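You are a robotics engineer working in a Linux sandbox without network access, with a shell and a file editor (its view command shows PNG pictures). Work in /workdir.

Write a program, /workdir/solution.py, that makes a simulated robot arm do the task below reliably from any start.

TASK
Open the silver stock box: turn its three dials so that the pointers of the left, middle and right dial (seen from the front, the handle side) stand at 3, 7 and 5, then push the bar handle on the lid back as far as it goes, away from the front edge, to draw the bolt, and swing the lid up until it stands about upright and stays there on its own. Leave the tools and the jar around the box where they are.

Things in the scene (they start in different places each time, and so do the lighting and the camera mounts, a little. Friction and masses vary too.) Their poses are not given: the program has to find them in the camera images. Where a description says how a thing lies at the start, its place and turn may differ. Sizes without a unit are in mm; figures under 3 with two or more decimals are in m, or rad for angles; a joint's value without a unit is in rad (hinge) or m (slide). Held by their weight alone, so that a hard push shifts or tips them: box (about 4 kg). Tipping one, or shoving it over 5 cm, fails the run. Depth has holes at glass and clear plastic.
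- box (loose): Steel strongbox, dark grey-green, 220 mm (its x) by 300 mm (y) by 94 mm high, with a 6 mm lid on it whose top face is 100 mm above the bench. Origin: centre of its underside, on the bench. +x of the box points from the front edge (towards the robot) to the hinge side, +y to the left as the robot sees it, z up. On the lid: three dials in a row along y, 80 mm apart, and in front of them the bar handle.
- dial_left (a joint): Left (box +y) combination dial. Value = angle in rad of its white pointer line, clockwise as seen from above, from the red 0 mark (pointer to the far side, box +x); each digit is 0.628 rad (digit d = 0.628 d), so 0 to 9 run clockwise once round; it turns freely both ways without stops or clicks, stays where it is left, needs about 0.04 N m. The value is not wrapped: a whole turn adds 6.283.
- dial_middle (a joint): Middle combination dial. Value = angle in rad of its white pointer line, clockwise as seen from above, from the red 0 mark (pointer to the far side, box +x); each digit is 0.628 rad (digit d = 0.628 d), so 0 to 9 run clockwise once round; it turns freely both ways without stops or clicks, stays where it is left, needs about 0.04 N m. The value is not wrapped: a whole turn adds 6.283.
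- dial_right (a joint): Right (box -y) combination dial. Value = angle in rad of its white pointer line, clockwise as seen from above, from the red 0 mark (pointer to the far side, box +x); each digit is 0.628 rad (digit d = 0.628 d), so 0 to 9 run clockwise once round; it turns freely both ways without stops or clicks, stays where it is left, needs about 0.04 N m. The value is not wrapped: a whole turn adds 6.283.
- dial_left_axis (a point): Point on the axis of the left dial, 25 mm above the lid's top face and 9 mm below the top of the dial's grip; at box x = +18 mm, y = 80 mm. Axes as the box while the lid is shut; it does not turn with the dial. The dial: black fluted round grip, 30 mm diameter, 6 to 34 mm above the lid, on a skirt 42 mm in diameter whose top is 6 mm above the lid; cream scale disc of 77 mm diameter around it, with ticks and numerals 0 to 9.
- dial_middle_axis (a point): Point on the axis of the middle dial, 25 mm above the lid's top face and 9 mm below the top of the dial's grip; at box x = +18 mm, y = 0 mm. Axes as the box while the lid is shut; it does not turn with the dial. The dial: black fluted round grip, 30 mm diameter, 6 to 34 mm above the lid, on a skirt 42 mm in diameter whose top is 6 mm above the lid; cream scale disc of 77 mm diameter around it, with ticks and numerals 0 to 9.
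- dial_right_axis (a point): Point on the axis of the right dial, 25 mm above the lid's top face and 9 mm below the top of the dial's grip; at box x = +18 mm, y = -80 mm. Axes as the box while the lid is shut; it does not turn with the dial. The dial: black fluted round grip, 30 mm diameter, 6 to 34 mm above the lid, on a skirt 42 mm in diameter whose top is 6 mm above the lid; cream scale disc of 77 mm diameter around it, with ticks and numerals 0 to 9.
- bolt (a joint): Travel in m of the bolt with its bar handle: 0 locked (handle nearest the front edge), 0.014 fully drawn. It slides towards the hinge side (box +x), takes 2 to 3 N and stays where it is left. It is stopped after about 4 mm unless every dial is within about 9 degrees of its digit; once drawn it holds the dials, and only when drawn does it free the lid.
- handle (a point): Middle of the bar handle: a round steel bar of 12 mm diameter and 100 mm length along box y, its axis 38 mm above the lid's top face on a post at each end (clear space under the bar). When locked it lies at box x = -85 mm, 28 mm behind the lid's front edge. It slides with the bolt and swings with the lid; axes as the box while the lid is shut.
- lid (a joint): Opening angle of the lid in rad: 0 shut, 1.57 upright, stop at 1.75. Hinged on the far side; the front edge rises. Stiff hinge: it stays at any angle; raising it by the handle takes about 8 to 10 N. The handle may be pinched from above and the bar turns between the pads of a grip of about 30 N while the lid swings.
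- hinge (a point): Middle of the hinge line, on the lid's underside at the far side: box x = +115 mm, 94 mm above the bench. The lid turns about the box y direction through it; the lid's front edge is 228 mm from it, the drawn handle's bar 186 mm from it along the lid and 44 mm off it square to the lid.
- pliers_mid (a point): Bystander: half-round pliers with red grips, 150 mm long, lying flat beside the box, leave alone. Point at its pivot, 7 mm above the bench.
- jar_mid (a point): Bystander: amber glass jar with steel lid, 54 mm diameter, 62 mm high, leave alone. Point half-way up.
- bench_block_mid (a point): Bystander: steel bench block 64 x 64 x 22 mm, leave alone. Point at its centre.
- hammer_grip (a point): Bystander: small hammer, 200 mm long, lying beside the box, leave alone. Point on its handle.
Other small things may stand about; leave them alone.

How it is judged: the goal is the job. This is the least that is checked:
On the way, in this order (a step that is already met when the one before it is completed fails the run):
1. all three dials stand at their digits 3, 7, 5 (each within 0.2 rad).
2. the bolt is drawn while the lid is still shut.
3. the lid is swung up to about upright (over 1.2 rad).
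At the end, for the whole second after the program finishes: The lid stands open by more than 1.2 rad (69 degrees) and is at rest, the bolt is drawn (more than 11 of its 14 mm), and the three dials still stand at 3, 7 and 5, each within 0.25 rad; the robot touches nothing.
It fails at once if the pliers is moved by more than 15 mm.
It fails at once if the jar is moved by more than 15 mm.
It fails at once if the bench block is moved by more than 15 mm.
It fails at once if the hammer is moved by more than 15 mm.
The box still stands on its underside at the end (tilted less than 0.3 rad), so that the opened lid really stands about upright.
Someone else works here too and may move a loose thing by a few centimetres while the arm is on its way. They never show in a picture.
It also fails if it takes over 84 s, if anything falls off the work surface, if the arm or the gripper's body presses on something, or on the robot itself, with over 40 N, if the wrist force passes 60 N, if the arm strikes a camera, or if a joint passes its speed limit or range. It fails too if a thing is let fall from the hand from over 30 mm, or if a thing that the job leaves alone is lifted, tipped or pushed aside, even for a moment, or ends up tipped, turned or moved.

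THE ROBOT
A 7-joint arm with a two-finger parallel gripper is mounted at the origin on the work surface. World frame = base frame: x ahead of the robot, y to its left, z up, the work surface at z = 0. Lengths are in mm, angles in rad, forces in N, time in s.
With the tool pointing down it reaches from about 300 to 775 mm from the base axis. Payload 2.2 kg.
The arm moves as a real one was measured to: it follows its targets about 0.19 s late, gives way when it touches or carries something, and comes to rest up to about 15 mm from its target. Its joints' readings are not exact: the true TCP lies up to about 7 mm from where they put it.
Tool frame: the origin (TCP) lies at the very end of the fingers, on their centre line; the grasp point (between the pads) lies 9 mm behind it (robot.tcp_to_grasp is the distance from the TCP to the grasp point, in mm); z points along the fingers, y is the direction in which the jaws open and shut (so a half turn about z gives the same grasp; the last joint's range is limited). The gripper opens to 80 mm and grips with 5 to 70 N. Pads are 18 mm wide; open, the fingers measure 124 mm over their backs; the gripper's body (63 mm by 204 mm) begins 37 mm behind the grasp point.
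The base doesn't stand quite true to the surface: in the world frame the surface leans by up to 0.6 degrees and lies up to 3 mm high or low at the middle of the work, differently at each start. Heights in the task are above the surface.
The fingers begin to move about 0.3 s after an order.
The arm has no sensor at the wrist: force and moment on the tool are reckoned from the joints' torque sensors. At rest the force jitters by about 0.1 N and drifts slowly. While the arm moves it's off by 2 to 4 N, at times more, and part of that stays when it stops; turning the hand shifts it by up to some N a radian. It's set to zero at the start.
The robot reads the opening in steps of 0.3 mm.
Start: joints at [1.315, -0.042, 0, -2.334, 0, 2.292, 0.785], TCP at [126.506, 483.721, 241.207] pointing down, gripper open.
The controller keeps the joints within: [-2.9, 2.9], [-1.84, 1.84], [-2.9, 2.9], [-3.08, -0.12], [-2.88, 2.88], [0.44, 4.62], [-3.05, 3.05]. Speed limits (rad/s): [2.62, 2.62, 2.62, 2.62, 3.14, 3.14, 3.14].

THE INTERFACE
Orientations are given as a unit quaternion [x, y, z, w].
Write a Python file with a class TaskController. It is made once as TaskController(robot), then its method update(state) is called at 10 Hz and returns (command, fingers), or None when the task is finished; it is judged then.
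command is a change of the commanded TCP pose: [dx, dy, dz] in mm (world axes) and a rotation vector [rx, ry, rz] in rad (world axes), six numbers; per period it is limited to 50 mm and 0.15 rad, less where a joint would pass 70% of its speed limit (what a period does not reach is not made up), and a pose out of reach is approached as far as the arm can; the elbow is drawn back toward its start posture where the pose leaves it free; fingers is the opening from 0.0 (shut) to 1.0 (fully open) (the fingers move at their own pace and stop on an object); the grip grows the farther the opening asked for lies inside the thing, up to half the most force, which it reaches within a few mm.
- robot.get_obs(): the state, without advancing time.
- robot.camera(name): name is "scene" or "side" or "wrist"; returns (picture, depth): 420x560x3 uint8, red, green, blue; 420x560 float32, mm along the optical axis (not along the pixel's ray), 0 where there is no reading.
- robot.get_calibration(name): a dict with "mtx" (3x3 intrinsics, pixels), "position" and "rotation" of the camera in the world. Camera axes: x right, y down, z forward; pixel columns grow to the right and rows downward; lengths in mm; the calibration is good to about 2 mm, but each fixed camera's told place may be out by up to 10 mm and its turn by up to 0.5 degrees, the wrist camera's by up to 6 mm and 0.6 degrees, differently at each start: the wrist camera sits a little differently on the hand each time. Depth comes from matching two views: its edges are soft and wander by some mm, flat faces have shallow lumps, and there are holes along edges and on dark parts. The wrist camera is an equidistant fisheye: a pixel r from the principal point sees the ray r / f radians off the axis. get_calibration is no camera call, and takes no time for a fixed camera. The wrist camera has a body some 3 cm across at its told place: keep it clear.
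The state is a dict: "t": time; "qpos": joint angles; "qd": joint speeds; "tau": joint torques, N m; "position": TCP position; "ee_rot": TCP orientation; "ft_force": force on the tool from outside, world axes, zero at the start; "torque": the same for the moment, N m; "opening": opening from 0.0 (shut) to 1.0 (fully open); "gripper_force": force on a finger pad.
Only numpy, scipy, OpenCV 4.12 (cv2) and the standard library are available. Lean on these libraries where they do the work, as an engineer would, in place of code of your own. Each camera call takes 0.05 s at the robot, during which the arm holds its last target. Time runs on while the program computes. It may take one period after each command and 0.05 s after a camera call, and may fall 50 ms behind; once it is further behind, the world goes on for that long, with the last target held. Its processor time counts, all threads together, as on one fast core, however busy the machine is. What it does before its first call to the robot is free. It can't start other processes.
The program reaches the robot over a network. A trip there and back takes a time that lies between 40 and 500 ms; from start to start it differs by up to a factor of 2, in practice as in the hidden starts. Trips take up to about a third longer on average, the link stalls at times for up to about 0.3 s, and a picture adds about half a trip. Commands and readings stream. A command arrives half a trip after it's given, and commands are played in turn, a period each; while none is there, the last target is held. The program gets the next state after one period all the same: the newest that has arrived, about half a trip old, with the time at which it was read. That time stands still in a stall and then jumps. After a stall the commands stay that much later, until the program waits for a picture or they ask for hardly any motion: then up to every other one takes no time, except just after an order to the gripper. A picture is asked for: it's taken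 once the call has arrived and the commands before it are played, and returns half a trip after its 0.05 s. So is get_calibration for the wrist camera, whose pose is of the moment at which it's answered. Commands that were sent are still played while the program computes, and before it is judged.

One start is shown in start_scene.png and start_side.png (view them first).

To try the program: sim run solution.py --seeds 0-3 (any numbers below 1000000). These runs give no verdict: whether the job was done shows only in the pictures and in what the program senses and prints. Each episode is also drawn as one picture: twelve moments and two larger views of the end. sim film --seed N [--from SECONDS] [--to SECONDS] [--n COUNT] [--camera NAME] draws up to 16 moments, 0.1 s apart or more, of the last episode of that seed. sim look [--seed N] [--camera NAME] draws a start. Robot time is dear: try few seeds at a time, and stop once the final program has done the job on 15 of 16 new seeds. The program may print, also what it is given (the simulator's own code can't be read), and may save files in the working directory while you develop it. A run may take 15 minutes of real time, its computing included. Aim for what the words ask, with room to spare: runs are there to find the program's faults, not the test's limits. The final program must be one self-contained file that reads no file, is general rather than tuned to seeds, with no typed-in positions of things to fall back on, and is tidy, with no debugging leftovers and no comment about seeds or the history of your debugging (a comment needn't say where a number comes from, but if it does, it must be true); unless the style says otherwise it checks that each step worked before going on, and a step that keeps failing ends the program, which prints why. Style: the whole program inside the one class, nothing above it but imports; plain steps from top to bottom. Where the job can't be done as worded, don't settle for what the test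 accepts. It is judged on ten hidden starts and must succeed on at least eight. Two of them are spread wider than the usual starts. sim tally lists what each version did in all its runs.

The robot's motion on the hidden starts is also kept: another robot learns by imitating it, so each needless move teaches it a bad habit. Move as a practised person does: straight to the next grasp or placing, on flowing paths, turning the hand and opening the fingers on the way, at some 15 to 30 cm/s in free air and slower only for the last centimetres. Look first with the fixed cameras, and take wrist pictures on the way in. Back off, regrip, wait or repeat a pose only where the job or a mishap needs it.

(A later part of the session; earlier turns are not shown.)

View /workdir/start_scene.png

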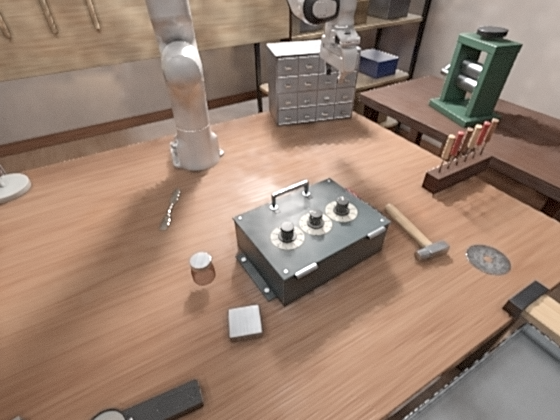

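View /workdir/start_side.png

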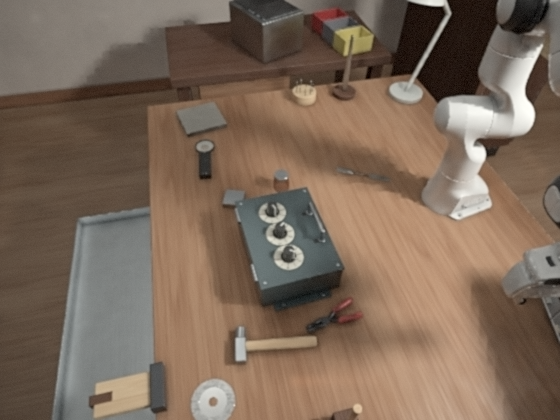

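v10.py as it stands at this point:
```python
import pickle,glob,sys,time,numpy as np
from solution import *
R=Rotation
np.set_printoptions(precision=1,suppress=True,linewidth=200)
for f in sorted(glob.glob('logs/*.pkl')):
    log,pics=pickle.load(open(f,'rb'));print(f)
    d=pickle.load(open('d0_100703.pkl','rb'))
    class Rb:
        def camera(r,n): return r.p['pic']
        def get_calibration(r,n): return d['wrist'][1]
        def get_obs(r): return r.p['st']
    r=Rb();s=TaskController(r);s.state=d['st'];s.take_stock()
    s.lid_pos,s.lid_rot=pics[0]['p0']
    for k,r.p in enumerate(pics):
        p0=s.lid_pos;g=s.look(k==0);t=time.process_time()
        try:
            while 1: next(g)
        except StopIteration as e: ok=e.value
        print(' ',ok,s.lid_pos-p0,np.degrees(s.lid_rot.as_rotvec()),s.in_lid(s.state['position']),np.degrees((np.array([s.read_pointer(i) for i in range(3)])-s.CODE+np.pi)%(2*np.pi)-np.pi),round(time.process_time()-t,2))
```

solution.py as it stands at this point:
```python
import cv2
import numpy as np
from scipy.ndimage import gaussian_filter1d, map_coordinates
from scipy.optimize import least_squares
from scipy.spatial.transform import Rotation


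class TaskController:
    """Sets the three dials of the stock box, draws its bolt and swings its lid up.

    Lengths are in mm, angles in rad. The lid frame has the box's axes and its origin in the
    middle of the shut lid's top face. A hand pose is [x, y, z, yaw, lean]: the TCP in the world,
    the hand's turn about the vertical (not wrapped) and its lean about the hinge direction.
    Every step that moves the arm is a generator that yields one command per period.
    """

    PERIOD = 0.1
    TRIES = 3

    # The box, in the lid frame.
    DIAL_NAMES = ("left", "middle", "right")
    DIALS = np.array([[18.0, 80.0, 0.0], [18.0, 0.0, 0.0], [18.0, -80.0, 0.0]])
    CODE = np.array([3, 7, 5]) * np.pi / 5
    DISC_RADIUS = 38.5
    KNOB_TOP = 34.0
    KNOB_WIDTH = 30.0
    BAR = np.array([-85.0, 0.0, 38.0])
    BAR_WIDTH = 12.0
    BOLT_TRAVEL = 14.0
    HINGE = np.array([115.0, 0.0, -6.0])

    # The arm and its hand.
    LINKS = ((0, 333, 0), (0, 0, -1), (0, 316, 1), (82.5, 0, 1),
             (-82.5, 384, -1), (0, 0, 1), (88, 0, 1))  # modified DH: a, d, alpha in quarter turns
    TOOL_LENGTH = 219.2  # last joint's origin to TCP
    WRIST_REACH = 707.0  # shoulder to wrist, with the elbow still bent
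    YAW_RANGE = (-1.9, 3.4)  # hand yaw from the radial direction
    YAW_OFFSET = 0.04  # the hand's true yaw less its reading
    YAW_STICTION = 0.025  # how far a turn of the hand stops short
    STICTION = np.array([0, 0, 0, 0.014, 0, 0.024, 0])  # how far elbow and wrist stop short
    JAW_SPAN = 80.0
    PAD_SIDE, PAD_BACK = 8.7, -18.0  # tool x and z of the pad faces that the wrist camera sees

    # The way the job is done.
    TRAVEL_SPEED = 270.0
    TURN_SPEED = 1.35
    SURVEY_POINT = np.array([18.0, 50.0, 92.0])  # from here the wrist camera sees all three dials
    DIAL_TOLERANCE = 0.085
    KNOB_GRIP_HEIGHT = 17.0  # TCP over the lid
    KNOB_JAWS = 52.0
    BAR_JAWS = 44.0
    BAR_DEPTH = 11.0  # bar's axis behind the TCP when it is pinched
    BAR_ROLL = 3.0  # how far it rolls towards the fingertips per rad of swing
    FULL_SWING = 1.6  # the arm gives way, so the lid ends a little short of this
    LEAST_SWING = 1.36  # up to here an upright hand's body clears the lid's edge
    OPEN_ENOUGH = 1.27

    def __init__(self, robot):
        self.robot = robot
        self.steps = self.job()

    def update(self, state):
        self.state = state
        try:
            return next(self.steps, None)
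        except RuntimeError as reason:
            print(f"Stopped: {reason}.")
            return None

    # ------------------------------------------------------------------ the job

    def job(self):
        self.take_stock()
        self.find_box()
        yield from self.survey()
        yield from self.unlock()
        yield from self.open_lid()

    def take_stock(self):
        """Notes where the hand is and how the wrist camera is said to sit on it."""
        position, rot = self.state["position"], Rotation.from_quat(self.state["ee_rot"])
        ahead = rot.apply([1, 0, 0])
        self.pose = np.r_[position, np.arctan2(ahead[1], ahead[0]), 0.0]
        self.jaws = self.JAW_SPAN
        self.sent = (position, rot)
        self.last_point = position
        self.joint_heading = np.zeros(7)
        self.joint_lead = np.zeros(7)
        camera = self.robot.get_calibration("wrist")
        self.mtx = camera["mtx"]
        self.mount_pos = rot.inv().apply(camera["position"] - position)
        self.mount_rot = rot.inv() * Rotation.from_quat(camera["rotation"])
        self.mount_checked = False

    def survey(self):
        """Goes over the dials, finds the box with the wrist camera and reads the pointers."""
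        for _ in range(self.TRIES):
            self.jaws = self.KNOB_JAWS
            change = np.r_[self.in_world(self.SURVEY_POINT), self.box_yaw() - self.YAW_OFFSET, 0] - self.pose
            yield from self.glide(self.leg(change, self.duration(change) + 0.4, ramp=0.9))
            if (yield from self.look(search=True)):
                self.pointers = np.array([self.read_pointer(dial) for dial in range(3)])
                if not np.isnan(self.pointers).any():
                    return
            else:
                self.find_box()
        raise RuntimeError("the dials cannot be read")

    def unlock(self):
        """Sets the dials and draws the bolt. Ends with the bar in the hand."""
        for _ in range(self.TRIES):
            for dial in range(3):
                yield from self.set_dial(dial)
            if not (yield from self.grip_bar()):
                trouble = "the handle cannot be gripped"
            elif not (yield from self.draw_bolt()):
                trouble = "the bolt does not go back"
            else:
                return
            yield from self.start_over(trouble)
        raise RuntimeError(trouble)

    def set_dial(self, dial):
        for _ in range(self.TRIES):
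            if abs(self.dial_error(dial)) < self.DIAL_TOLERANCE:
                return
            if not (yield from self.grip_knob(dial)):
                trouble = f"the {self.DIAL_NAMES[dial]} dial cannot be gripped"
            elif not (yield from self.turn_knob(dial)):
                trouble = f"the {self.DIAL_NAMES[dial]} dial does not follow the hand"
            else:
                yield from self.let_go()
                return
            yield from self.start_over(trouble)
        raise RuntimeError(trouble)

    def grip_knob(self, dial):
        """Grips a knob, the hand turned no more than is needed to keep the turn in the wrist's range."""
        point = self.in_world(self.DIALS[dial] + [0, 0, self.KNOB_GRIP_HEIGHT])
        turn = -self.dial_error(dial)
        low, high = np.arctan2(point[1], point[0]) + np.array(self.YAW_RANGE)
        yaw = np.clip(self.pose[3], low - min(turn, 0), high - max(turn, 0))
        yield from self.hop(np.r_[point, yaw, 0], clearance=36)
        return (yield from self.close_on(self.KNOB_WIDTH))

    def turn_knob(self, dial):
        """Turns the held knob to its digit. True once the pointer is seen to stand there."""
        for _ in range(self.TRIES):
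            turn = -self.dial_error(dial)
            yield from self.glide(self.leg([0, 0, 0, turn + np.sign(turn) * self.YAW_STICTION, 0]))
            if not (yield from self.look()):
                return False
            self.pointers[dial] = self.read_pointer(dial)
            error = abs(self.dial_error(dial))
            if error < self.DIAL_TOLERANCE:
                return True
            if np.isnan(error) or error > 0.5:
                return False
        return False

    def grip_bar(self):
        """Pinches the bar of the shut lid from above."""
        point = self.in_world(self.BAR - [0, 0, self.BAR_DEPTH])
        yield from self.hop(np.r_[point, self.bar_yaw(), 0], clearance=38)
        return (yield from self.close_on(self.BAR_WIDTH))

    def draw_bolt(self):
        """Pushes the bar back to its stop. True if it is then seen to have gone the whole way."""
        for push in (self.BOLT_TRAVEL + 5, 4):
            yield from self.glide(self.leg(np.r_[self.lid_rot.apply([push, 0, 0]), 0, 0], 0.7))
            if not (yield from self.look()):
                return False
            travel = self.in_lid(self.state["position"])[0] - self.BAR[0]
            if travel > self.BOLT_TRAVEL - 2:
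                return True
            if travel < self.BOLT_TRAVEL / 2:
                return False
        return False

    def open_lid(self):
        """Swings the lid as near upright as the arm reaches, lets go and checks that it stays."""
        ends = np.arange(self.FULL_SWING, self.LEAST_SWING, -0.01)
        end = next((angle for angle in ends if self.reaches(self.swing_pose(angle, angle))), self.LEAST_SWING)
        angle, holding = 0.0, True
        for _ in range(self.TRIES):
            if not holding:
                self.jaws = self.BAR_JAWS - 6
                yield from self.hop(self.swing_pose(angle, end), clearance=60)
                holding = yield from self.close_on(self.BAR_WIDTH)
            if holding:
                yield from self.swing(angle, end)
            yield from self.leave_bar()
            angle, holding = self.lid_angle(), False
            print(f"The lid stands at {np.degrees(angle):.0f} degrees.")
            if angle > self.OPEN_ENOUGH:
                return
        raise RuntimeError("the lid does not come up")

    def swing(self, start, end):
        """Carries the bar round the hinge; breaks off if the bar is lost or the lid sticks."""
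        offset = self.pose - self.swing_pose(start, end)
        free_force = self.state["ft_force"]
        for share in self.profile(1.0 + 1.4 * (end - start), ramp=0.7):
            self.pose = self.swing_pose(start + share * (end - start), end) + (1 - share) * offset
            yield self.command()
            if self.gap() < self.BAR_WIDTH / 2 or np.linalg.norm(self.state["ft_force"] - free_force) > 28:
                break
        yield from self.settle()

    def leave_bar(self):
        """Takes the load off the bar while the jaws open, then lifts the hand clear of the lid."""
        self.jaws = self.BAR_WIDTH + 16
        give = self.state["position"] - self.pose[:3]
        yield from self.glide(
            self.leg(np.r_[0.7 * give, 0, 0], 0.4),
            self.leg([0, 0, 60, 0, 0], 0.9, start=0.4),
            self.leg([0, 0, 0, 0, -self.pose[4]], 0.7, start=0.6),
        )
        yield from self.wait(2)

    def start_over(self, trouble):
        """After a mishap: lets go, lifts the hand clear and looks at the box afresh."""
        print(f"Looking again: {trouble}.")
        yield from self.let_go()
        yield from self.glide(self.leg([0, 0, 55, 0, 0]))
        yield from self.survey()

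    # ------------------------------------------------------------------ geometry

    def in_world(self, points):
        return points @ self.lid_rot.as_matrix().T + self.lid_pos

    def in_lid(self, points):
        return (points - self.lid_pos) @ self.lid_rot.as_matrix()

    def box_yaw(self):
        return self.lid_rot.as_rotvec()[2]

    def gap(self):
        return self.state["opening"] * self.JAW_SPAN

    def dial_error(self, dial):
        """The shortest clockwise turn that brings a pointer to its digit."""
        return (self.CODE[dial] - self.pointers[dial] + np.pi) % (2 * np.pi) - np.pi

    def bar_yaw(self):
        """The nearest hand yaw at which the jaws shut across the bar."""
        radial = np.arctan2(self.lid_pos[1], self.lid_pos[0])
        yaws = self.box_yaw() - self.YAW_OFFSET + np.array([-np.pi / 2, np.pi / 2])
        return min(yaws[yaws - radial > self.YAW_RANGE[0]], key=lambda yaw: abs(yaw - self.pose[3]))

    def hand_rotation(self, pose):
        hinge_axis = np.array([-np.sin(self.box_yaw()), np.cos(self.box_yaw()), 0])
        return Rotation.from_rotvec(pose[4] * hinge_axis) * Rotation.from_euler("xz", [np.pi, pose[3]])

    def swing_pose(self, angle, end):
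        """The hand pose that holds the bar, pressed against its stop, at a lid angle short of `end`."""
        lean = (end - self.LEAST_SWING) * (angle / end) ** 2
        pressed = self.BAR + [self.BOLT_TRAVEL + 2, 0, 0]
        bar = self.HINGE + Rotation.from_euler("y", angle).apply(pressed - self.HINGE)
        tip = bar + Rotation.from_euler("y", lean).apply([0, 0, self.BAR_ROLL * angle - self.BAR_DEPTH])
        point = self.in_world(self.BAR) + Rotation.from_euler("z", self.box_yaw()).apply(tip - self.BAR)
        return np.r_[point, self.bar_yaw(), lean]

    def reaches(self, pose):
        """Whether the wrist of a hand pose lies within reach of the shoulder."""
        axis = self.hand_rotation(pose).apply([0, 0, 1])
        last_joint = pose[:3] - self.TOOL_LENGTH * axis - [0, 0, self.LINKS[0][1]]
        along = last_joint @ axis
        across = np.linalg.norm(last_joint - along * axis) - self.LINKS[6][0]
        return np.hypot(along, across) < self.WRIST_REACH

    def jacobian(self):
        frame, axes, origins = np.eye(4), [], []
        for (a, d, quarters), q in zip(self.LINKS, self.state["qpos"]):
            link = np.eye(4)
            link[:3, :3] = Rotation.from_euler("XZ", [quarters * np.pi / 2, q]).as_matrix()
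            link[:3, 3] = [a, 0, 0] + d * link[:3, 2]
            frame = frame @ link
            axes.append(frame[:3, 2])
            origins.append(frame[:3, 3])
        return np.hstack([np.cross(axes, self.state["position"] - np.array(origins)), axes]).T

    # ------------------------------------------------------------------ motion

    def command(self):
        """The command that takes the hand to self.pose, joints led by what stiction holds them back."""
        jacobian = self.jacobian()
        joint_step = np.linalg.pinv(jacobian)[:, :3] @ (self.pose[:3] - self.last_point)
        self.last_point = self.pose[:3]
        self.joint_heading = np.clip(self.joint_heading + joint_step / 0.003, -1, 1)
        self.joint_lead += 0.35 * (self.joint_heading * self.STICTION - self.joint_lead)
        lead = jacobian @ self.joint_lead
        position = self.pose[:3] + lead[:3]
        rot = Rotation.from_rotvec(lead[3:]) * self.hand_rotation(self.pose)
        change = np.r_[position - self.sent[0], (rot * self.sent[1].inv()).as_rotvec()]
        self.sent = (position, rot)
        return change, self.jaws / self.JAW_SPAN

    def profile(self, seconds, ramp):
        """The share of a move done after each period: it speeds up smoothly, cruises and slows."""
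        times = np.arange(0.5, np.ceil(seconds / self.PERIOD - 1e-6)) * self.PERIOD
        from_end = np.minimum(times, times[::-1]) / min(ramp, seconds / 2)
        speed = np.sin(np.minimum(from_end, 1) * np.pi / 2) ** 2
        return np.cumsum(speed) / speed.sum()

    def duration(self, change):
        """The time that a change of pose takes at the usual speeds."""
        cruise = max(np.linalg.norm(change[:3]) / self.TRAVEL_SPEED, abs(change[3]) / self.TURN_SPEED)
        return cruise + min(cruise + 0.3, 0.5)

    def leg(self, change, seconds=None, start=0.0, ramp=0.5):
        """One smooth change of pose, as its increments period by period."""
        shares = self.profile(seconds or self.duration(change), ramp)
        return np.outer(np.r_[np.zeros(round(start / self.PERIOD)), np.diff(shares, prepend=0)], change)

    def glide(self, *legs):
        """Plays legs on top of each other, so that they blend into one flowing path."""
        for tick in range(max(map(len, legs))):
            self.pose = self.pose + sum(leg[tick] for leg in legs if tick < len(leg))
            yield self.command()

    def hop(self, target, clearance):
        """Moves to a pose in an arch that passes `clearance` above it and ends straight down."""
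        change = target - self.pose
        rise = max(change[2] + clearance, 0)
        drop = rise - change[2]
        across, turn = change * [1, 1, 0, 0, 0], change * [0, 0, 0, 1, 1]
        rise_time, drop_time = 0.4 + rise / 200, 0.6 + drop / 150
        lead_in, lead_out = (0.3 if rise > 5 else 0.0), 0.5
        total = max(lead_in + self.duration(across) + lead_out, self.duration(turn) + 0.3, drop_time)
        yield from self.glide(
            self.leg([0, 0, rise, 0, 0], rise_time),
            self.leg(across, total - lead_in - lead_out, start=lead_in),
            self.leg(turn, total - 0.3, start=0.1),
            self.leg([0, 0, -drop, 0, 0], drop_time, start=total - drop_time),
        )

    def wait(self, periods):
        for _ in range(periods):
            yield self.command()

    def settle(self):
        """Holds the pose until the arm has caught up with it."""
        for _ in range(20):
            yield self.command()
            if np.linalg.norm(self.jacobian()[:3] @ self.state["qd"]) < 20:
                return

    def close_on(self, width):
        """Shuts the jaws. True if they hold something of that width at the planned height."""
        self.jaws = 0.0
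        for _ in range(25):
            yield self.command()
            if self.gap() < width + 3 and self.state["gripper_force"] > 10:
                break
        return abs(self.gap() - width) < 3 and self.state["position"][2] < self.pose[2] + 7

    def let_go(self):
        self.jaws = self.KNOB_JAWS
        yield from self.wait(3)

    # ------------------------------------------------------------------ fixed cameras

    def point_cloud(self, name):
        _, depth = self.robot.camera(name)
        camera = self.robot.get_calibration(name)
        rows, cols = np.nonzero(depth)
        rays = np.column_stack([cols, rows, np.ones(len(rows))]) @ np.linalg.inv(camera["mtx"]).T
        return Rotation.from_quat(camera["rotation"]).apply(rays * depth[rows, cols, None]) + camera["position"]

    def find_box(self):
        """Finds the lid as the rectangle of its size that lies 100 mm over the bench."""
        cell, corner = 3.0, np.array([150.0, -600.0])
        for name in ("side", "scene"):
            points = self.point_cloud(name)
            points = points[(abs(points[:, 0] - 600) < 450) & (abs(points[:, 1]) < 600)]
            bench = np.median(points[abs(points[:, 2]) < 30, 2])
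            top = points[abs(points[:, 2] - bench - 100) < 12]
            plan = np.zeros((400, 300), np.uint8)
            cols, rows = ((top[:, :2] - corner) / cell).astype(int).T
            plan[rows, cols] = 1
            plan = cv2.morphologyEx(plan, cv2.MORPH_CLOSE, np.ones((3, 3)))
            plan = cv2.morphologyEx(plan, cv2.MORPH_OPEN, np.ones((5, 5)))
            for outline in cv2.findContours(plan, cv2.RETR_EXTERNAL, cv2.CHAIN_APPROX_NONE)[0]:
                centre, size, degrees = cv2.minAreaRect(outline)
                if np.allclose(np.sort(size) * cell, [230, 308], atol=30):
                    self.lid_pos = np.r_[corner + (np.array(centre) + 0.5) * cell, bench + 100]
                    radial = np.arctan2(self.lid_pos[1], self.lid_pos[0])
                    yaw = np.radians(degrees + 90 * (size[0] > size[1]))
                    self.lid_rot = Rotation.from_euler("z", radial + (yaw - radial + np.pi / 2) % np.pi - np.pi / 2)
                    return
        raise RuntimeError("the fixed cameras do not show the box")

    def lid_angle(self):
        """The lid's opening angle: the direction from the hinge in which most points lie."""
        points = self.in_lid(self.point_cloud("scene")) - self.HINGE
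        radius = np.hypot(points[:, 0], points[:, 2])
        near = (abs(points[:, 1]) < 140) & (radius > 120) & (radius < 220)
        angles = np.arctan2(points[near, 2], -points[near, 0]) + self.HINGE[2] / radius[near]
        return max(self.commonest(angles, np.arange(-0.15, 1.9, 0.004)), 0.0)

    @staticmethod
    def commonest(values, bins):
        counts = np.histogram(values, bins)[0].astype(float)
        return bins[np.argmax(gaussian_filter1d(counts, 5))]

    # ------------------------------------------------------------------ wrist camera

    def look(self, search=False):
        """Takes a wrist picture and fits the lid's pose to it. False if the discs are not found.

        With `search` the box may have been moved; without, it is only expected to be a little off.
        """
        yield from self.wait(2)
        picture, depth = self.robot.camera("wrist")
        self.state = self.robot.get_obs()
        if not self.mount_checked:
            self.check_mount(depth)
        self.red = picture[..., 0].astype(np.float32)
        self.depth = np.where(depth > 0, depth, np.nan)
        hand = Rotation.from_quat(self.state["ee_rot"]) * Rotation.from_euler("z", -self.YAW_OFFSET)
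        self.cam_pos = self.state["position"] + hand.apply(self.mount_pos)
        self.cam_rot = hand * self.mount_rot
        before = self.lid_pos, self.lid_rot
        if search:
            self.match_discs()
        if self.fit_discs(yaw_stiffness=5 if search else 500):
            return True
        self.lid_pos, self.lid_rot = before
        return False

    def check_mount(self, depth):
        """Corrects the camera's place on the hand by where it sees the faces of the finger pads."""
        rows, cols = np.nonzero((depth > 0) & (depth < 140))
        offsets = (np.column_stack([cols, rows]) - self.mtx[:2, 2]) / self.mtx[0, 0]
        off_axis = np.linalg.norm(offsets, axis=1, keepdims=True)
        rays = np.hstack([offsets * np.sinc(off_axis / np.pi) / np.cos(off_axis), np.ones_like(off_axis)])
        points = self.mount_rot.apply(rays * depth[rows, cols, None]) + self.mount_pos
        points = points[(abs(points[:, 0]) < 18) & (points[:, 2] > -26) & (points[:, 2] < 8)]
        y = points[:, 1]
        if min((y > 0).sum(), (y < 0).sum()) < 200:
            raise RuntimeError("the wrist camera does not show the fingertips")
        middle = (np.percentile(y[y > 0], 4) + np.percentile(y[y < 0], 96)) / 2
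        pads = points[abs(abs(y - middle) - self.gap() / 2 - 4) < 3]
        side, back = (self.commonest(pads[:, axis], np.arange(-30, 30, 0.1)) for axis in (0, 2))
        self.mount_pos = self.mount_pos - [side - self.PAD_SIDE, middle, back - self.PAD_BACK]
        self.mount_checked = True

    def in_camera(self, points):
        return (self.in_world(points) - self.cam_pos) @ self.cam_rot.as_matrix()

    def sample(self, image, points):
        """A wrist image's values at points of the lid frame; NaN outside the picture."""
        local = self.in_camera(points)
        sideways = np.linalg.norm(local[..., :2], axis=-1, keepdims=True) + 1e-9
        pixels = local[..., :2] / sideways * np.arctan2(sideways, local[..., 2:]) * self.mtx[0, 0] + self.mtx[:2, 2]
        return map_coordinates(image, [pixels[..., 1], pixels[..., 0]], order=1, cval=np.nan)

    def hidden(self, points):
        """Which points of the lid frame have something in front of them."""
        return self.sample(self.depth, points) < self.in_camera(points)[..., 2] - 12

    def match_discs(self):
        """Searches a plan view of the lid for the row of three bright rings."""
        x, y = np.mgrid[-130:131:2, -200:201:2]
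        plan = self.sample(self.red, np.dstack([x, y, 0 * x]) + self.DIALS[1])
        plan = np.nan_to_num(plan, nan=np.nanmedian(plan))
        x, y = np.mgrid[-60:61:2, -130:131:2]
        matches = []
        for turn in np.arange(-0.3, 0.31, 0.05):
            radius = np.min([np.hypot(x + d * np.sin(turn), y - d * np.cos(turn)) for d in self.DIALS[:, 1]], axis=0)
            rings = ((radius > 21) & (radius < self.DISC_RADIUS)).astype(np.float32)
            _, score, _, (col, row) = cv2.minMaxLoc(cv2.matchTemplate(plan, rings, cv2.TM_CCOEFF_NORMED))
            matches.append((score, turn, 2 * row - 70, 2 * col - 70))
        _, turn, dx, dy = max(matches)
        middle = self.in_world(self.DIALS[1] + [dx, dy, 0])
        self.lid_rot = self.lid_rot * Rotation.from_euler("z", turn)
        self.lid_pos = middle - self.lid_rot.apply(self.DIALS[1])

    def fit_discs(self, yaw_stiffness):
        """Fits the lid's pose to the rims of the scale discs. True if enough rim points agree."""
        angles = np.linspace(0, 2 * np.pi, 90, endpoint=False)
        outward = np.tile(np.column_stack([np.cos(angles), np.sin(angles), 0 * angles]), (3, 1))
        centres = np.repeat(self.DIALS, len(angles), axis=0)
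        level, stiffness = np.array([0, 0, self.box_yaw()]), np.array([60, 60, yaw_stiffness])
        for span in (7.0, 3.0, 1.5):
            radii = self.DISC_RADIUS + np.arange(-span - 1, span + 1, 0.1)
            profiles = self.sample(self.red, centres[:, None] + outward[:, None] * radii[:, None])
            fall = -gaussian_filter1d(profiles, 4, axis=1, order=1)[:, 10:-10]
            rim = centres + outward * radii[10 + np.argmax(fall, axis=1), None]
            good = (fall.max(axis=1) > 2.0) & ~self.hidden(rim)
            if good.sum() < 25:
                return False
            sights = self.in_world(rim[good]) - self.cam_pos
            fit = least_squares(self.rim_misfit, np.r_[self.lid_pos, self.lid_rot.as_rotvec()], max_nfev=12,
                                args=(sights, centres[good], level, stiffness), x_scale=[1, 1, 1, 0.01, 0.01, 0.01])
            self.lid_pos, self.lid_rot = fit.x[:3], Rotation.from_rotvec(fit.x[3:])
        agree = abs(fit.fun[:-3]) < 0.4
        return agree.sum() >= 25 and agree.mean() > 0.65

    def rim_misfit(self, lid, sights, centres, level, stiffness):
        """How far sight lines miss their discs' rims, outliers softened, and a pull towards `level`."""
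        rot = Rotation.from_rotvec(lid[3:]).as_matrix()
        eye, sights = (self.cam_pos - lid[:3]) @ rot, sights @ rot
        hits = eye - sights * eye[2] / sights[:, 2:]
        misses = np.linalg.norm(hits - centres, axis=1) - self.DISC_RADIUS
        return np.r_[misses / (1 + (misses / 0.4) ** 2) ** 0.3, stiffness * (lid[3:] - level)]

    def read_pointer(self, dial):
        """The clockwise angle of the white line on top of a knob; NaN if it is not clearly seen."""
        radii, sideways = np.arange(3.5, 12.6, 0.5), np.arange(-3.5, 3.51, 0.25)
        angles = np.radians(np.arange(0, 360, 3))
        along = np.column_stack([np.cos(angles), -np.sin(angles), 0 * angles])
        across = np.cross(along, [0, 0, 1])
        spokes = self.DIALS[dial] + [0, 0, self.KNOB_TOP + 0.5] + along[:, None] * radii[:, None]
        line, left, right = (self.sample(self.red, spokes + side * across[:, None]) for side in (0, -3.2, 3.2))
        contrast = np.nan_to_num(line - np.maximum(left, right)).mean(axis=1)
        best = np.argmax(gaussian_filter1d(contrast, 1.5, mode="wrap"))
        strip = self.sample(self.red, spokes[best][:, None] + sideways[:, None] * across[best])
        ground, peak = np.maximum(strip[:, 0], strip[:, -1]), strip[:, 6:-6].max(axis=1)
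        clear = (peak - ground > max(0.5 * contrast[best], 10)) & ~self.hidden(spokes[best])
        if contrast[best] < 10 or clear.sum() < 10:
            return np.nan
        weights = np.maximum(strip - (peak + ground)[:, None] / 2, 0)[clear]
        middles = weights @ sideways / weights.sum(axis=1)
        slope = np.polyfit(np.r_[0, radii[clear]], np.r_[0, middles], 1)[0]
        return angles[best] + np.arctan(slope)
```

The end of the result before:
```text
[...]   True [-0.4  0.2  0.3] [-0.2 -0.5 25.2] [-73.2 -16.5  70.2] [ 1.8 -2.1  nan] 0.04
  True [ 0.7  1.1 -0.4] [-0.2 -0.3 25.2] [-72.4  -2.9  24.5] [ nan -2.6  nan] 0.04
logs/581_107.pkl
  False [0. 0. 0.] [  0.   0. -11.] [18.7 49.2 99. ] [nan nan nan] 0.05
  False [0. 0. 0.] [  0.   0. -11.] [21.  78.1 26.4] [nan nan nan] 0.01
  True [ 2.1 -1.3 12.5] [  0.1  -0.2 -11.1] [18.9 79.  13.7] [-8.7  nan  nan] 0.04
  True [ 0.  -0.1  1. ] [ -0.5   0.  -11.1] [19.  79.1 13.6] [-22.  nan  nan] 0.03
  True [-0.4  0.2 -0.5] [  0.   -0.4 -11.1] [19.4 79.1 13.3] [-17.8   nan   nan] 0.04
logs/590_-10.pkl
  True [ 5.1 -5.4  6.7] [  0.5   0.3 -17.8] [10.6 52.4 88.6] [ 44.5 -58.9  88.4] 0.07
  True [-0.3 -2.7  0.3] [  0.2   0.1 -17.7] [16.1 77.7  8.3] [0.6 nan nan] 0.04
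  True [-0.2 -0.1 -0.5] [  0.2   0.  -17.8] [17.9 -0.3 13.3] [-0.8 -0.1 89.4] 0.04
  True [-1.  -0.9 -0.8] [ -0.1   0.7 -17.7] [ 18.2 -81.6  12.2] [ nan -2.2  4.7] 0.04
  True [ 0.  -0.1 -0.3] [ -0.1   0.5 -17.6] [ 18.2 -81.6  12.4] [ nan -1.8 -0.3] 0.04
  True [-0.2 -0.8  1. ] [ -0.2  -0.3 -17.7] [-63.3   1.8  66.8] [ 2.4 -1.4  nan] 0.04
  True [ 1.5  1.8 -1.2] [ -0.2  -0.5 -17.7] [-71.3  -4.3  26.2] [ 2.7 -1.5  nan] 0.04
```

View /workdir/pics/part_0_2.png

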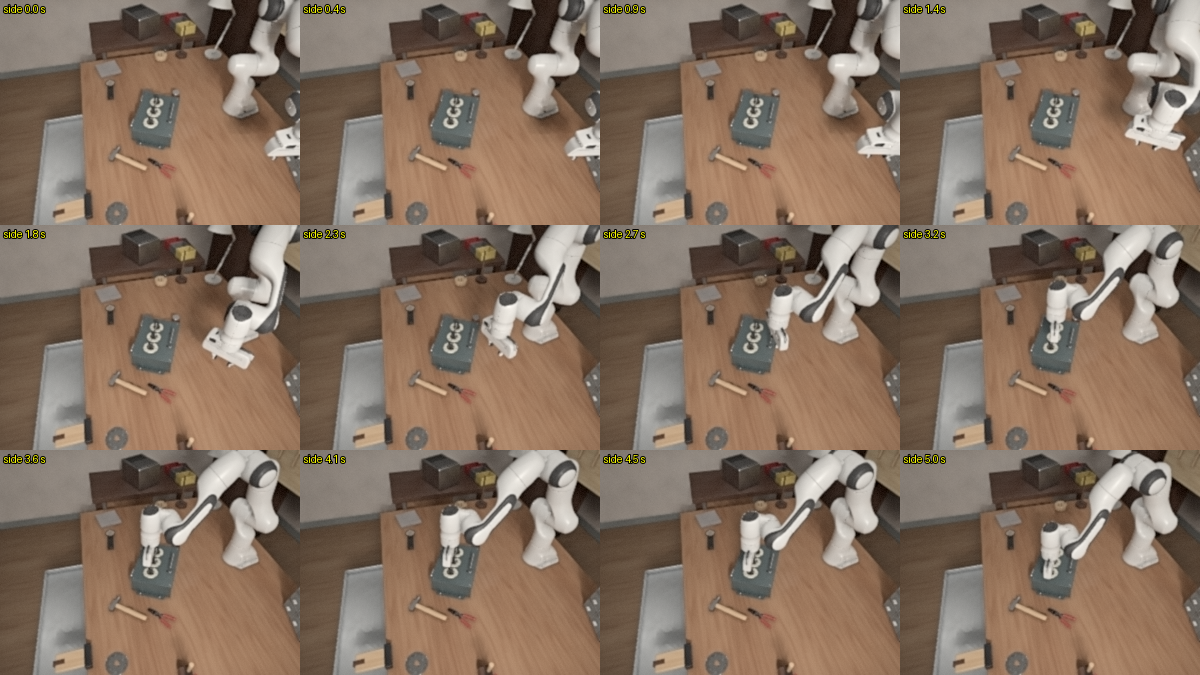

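```bash
cd /workdir; python3 - <<'E'
s=open('solution.py').read()
def rep(a,b):
    global s
    assert s.count(a)==1,a
    s=s.replace(a,b)
rep('''        if search:
            self.match_discs()
''','''        if search:
            self.measure_lid_height()
            self.match_discs()
''')
rep('''    def match_discs(self):''','''    def measure_lid_height(self):
        """Takes the lid's height from the depth image."""
        x, y = np.mgrid[-50:70:5, -80:100:5]
        points = np.dstack([x, y, 0 * x])
        farther = self.sample(self.depth, points) / self.in_camera(points)[..., 2] - 1
        self.lid_pos = self.lid_pos + [0, 0, np.nanmedian(farther) * (self.lid_pos[2] - self.cam_pos[2])]

    def match_discs(self):''')
open('solution.py','w').write(s)
E
for v in "0.5 0" "0.0 0" "0.3 none" "1.0 0"; do set -- $v; echo == $v; sed -e "s/KNOB_TOP + 0.5/KNOB_TOP + $1/" solution.py > sv.py; [ $2 = none ] && sed -i 's/np.r_\[0, radii\[clear\]\], np.r_\[0, middles\]/radii[clear], middles/' sv.py; sed 's/from solution/from sv/' v10.py > v10b.py; python3 -B v10b.py | sed -E 's/.*(\[[^]]*\]) [0-9.]+$/\1/' | awk '{printf "%-22s\n",$0}' > o_$1.txt; done; paste o_0.0.txt o_0.5.txt o_1.0.txt o_0.3.txt
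```

```text
== 0.5 0
== 0.0 0
== 0.3 none
== 1.0 0
logs/513_-1.pkl       	logs/513_-1.pkl       	logs/513_-1.pkl       	logs/513_-1.pkl       
[113.1 -89.7  60.1]   	[113.3 -89.4  61.1]   	[113.6 -89.1  62.1]   	[113.5 -90.5  59.4]   
[3.7 nan nan]         	[4.4 nan nan]         	[5.2 nan nan]         	[1.7 nan nan]         
[-1.1  nan  nan]      	[-0.4  nan  nan]      	[0.4 nan nan]         	[-3. nan nan]         
[-3.6 -0.9  nan]      	[-4.8  0.3  nan]      	[-5.8  1.4  nan]      	[-2.5 -3.   nan]      
[ nan -4.5  1.9]      	[ nan -4.3  3. ]      	[ nan -4.3  4. ]      	[ nan -3.  -0.4]      
[-2.5 -2.1  nan]      	[-1.9 -2.7  nan]      	[-1.2 -3.2  nan]      	[-2.7 -2.3  nan]      
[-2.1 -2.3  nan]      	[-1.  -3.1  nan]      	[-0. -4. nan]         	[-2.9 -2.5  nan]      
logs/535_14.pkl       	logs/535_14.pkl       	logs/535_14.pkl       	logs/535_14.pkl       
[ 75.9 -41.7  98.2]   	[ 76.1 -41.   98.6]   	[ 76.  -40.   99.2]   	[ 76.1 -42.8  98.3]   
[3.1 nan nan]         	[3.1 nan nan]         	[3.5 nan nan]         	[2.2 nan nan]         
[ 0.7 -1.   nan]      	[-0.1  0.2  nan]      	[-1.   1.2  nan]      	[ 1.4 -2.3  nan]      
[ nan -4.5  2.8]      	[ nan -5.2  3.6]      	[ nan -6.   4.4]      	[ nan -3.4  1.2]      
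[ 1.3 -2.6  nan]      	[ 2.  -3.2  nan]      	[ 2.6 -3.8  nan]      	[ 1.2 -3.   nan]      
[ 1.5 -3.1  nan]      	[ 2.5 -3.8  nan]      	[ 3.5 -4.4  nan]      	[ 1.  -3.7  nan]      
logs/547_49.pkl       	logs/547_49.pkl       	logs/547_49.pkl       	logs/547_49.pkl       
[ 56.9 -74.8 115.2]   	[ 56.5 -74.5 115.3]   	[ 56.1 -74.3 115.3]   	[ 57.3 -75.5 116.2]   
[2.2 nan nan]         	[1.6 nan nan]         	[1.2 nan nan]         	[1.5 nan nan]         
[  0.   -0.9 116. ]   	[ -2.6   0.1 116.6]   	[ -7.2   1.3 117.4]   	[  1.9  -1.8 116.2]   
[ nan -2.5  4.4]      	[ nan -2.4  5.4]      	[ nan -2.5  6.3]      	[ nan -1.7  3.1]      
[ nan -2.2 -0.4]      	[ nan -2.3  0.6]      	[ nan -2.6  1.6]      	[ nan -1.7 -1.1]      
[ 2.4 -0.7  nan]      	[ 3.  -1.1  nan]      	[ 3.6 -1.5  nan]      	[ 2.3 -0.7  nan]      
[ 2.7 -1.2  nan]      	[ 3.7 -1.8  nan]      	[ 4.6 -2.8  nan]      	[ 2.2 -0.9  nan]      
logs/556_195.pkl      	logs/556_195.pkl      	logs/556_195.pkl      	logs/556_195.pkl      
[ 47.4 -64.6  37.4]   	[ 47.  -64.1  38.4]   	[ 46.5 -63.5  39.5]   	[ 47.6 -65.4  36. ]   
[2.3 nan nan]         	[1.6 nan nan]         	[0.7 nan nan]         	[1.9 nan nan]         
[ 0.1  1.2 38.2]      	[-1.4  2.  39.5]      	[-4.1  2.9 41.1]      	[ 1.8  1.  37.4]      
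[ nan  1.1 -0.4]      	[nan 2.1 0.1]         	[nan 2.9 0.7]         	[ nan  0.7 -1.2]      
[1.9 0.8 nan]         	[2.6 0.2 nan]         	[ 3.2 -0.3  nan]      	[1.8 0.8 nan]         
[2.5 0.5 nan]         	[ 3.5 -0.3  nan]      	[ 4.4 -1.1  nan]      	[1.7 0.6 nan]         
logs/567_73.pkl       	logs/567_73.pkl       	logs/567_73.pkl       	logs/567_73.pkl       
[ 56.5 -43.   39.3]   	[ 56.2 -42.5  40.3]   	[ 56.  -41.9  41.4]   	[ 56.8 -43.6  38.1]   
[2.1 nan nan]         	[2.1 nan nan]         	[1.7 nan nan]         	[1.9 nan nan]         
[0.8 1.9 nan]         	[-0.4  2.9  nan]      	[-1.5  3.9  nan]      	[1.8 1.  nan]         
[nan 0.5 0.1]         	[nan 1.  0.8]         	[nan 1.4 1.5]         	[ nan  0.6 -1.7]      
[2.1 0.7 nan]         	[2.7 0.1 nan]         	[ 3.3 -0.5  nan]      	[1.7 0.7 nan]         
[2.6 0.5 nan]         	[ 3.6 -0.3  nan]      	[ 4.5 -1.3  nan]      	[1.8 0.8 nan]         
logs/580_163.pkl      	logs/580_163.pkl      	logs/580_163.pkl      	logs/580_163.pkl      
[ 39.8 -94.2  98.3]   	[ 39.4 -94.   98.7]   	[ 39.1 -93.6  99.1]   	[ 40.2 -95.   98.6]   
[ 1. nan nan]         	[-1. nan nan]         	[-2.3  nan  nan]      	[0.8 nan nan]         
[ nan -2.3 98.6]      	[ nan -2.  99.3]      	[ nan -1.3 99.9]      	[ nan -2.4 99. ]      
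[ nan -1.7  3.5]      	[ nan -1.1  5. ]      	[ nan -0.5  6.9]      	[ nan -2.4  1.2]      
[ 1.2 -1.6  nan]      	[ 1.8 -2.1  nan]      	[ 2.4 -2.7  nan]      	[ 1.1 -2.2  nan]      
[ nan -1.7  nan]      	[ nan -2.6  nan]      	[ nan -3.6  nan]      	[ nan -1.7  nan]      
logs/581_107.pkl      	logs/581_107.pkl      	logs/581_107.pkl      	logs/581_107.pkl      
[110.9 -59.6  45.1]   	[111.  -59.1  46.1]   	[111.2 -58.6  47.2]   	[110.9 -60.4  43.6]   
[2.3 nan nan]         	[ 3. nan nan]         	[ 4. nan nan]         	[1.1 nan nan]         
[-9.2  nan  nan]      	[-8.4  nan  nan]      	[-7.5  nan  nan]      	[-10.4   nan   nan]   
[-22.6   nan   nan]   	[-22.  nan  nan]      	[-21.1   nan   nan]   	[-23.9   nan   nan]   
[-18.4   nan   nan]   	[-17.6   nan   nan]   	[-16.5   nan   nan]   	[-19.1   nan   nan]   
logs/590_-10.pkl      	logs/590_-10.pkl      	logs/590_-10.pkl      	logs/590_-10.pkl      
[ 44.9 -59.4  87.7]   	[ 44.5 -58.9  88.4]   	[ 44.1 -58.2  89.1]   	[ 45.1 -60.2  87.7]   
[1.5 nan nan]         	[0.5 nan nan]         	[-0.5  nan  nan]      	[1.3 nan nan]         
[ 0.8 -1.1 88.3]      	[-0.8 -0.1 89.4]      	[-3.2  0.9 90.7]      	[ 1.8 -1.9 87.4]      
[ nan -2.5  3.6]      	[ nan -2.3  4.7]      	[ nan -2.   5.7]      	[ nan -1.8  1.1]      
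[ nan -1.9 -1.5]      	[ nan -1.8 -0.3]      	[ nan -1.5  0.7]      	[ nan -1.6 -3.7]      
[ 1.8 -0.9  nan]      	[ 2.4 -1.4  nan]      	[ 3.1 -1.8  nan]      	[ 1.7 -1.1  nan]      
[ 1.5 -0.8  nan]      	[ 2.6 -1.5  nan]      	[ 4.  -2.4  nan]      	[ 1. -1. nan]
```

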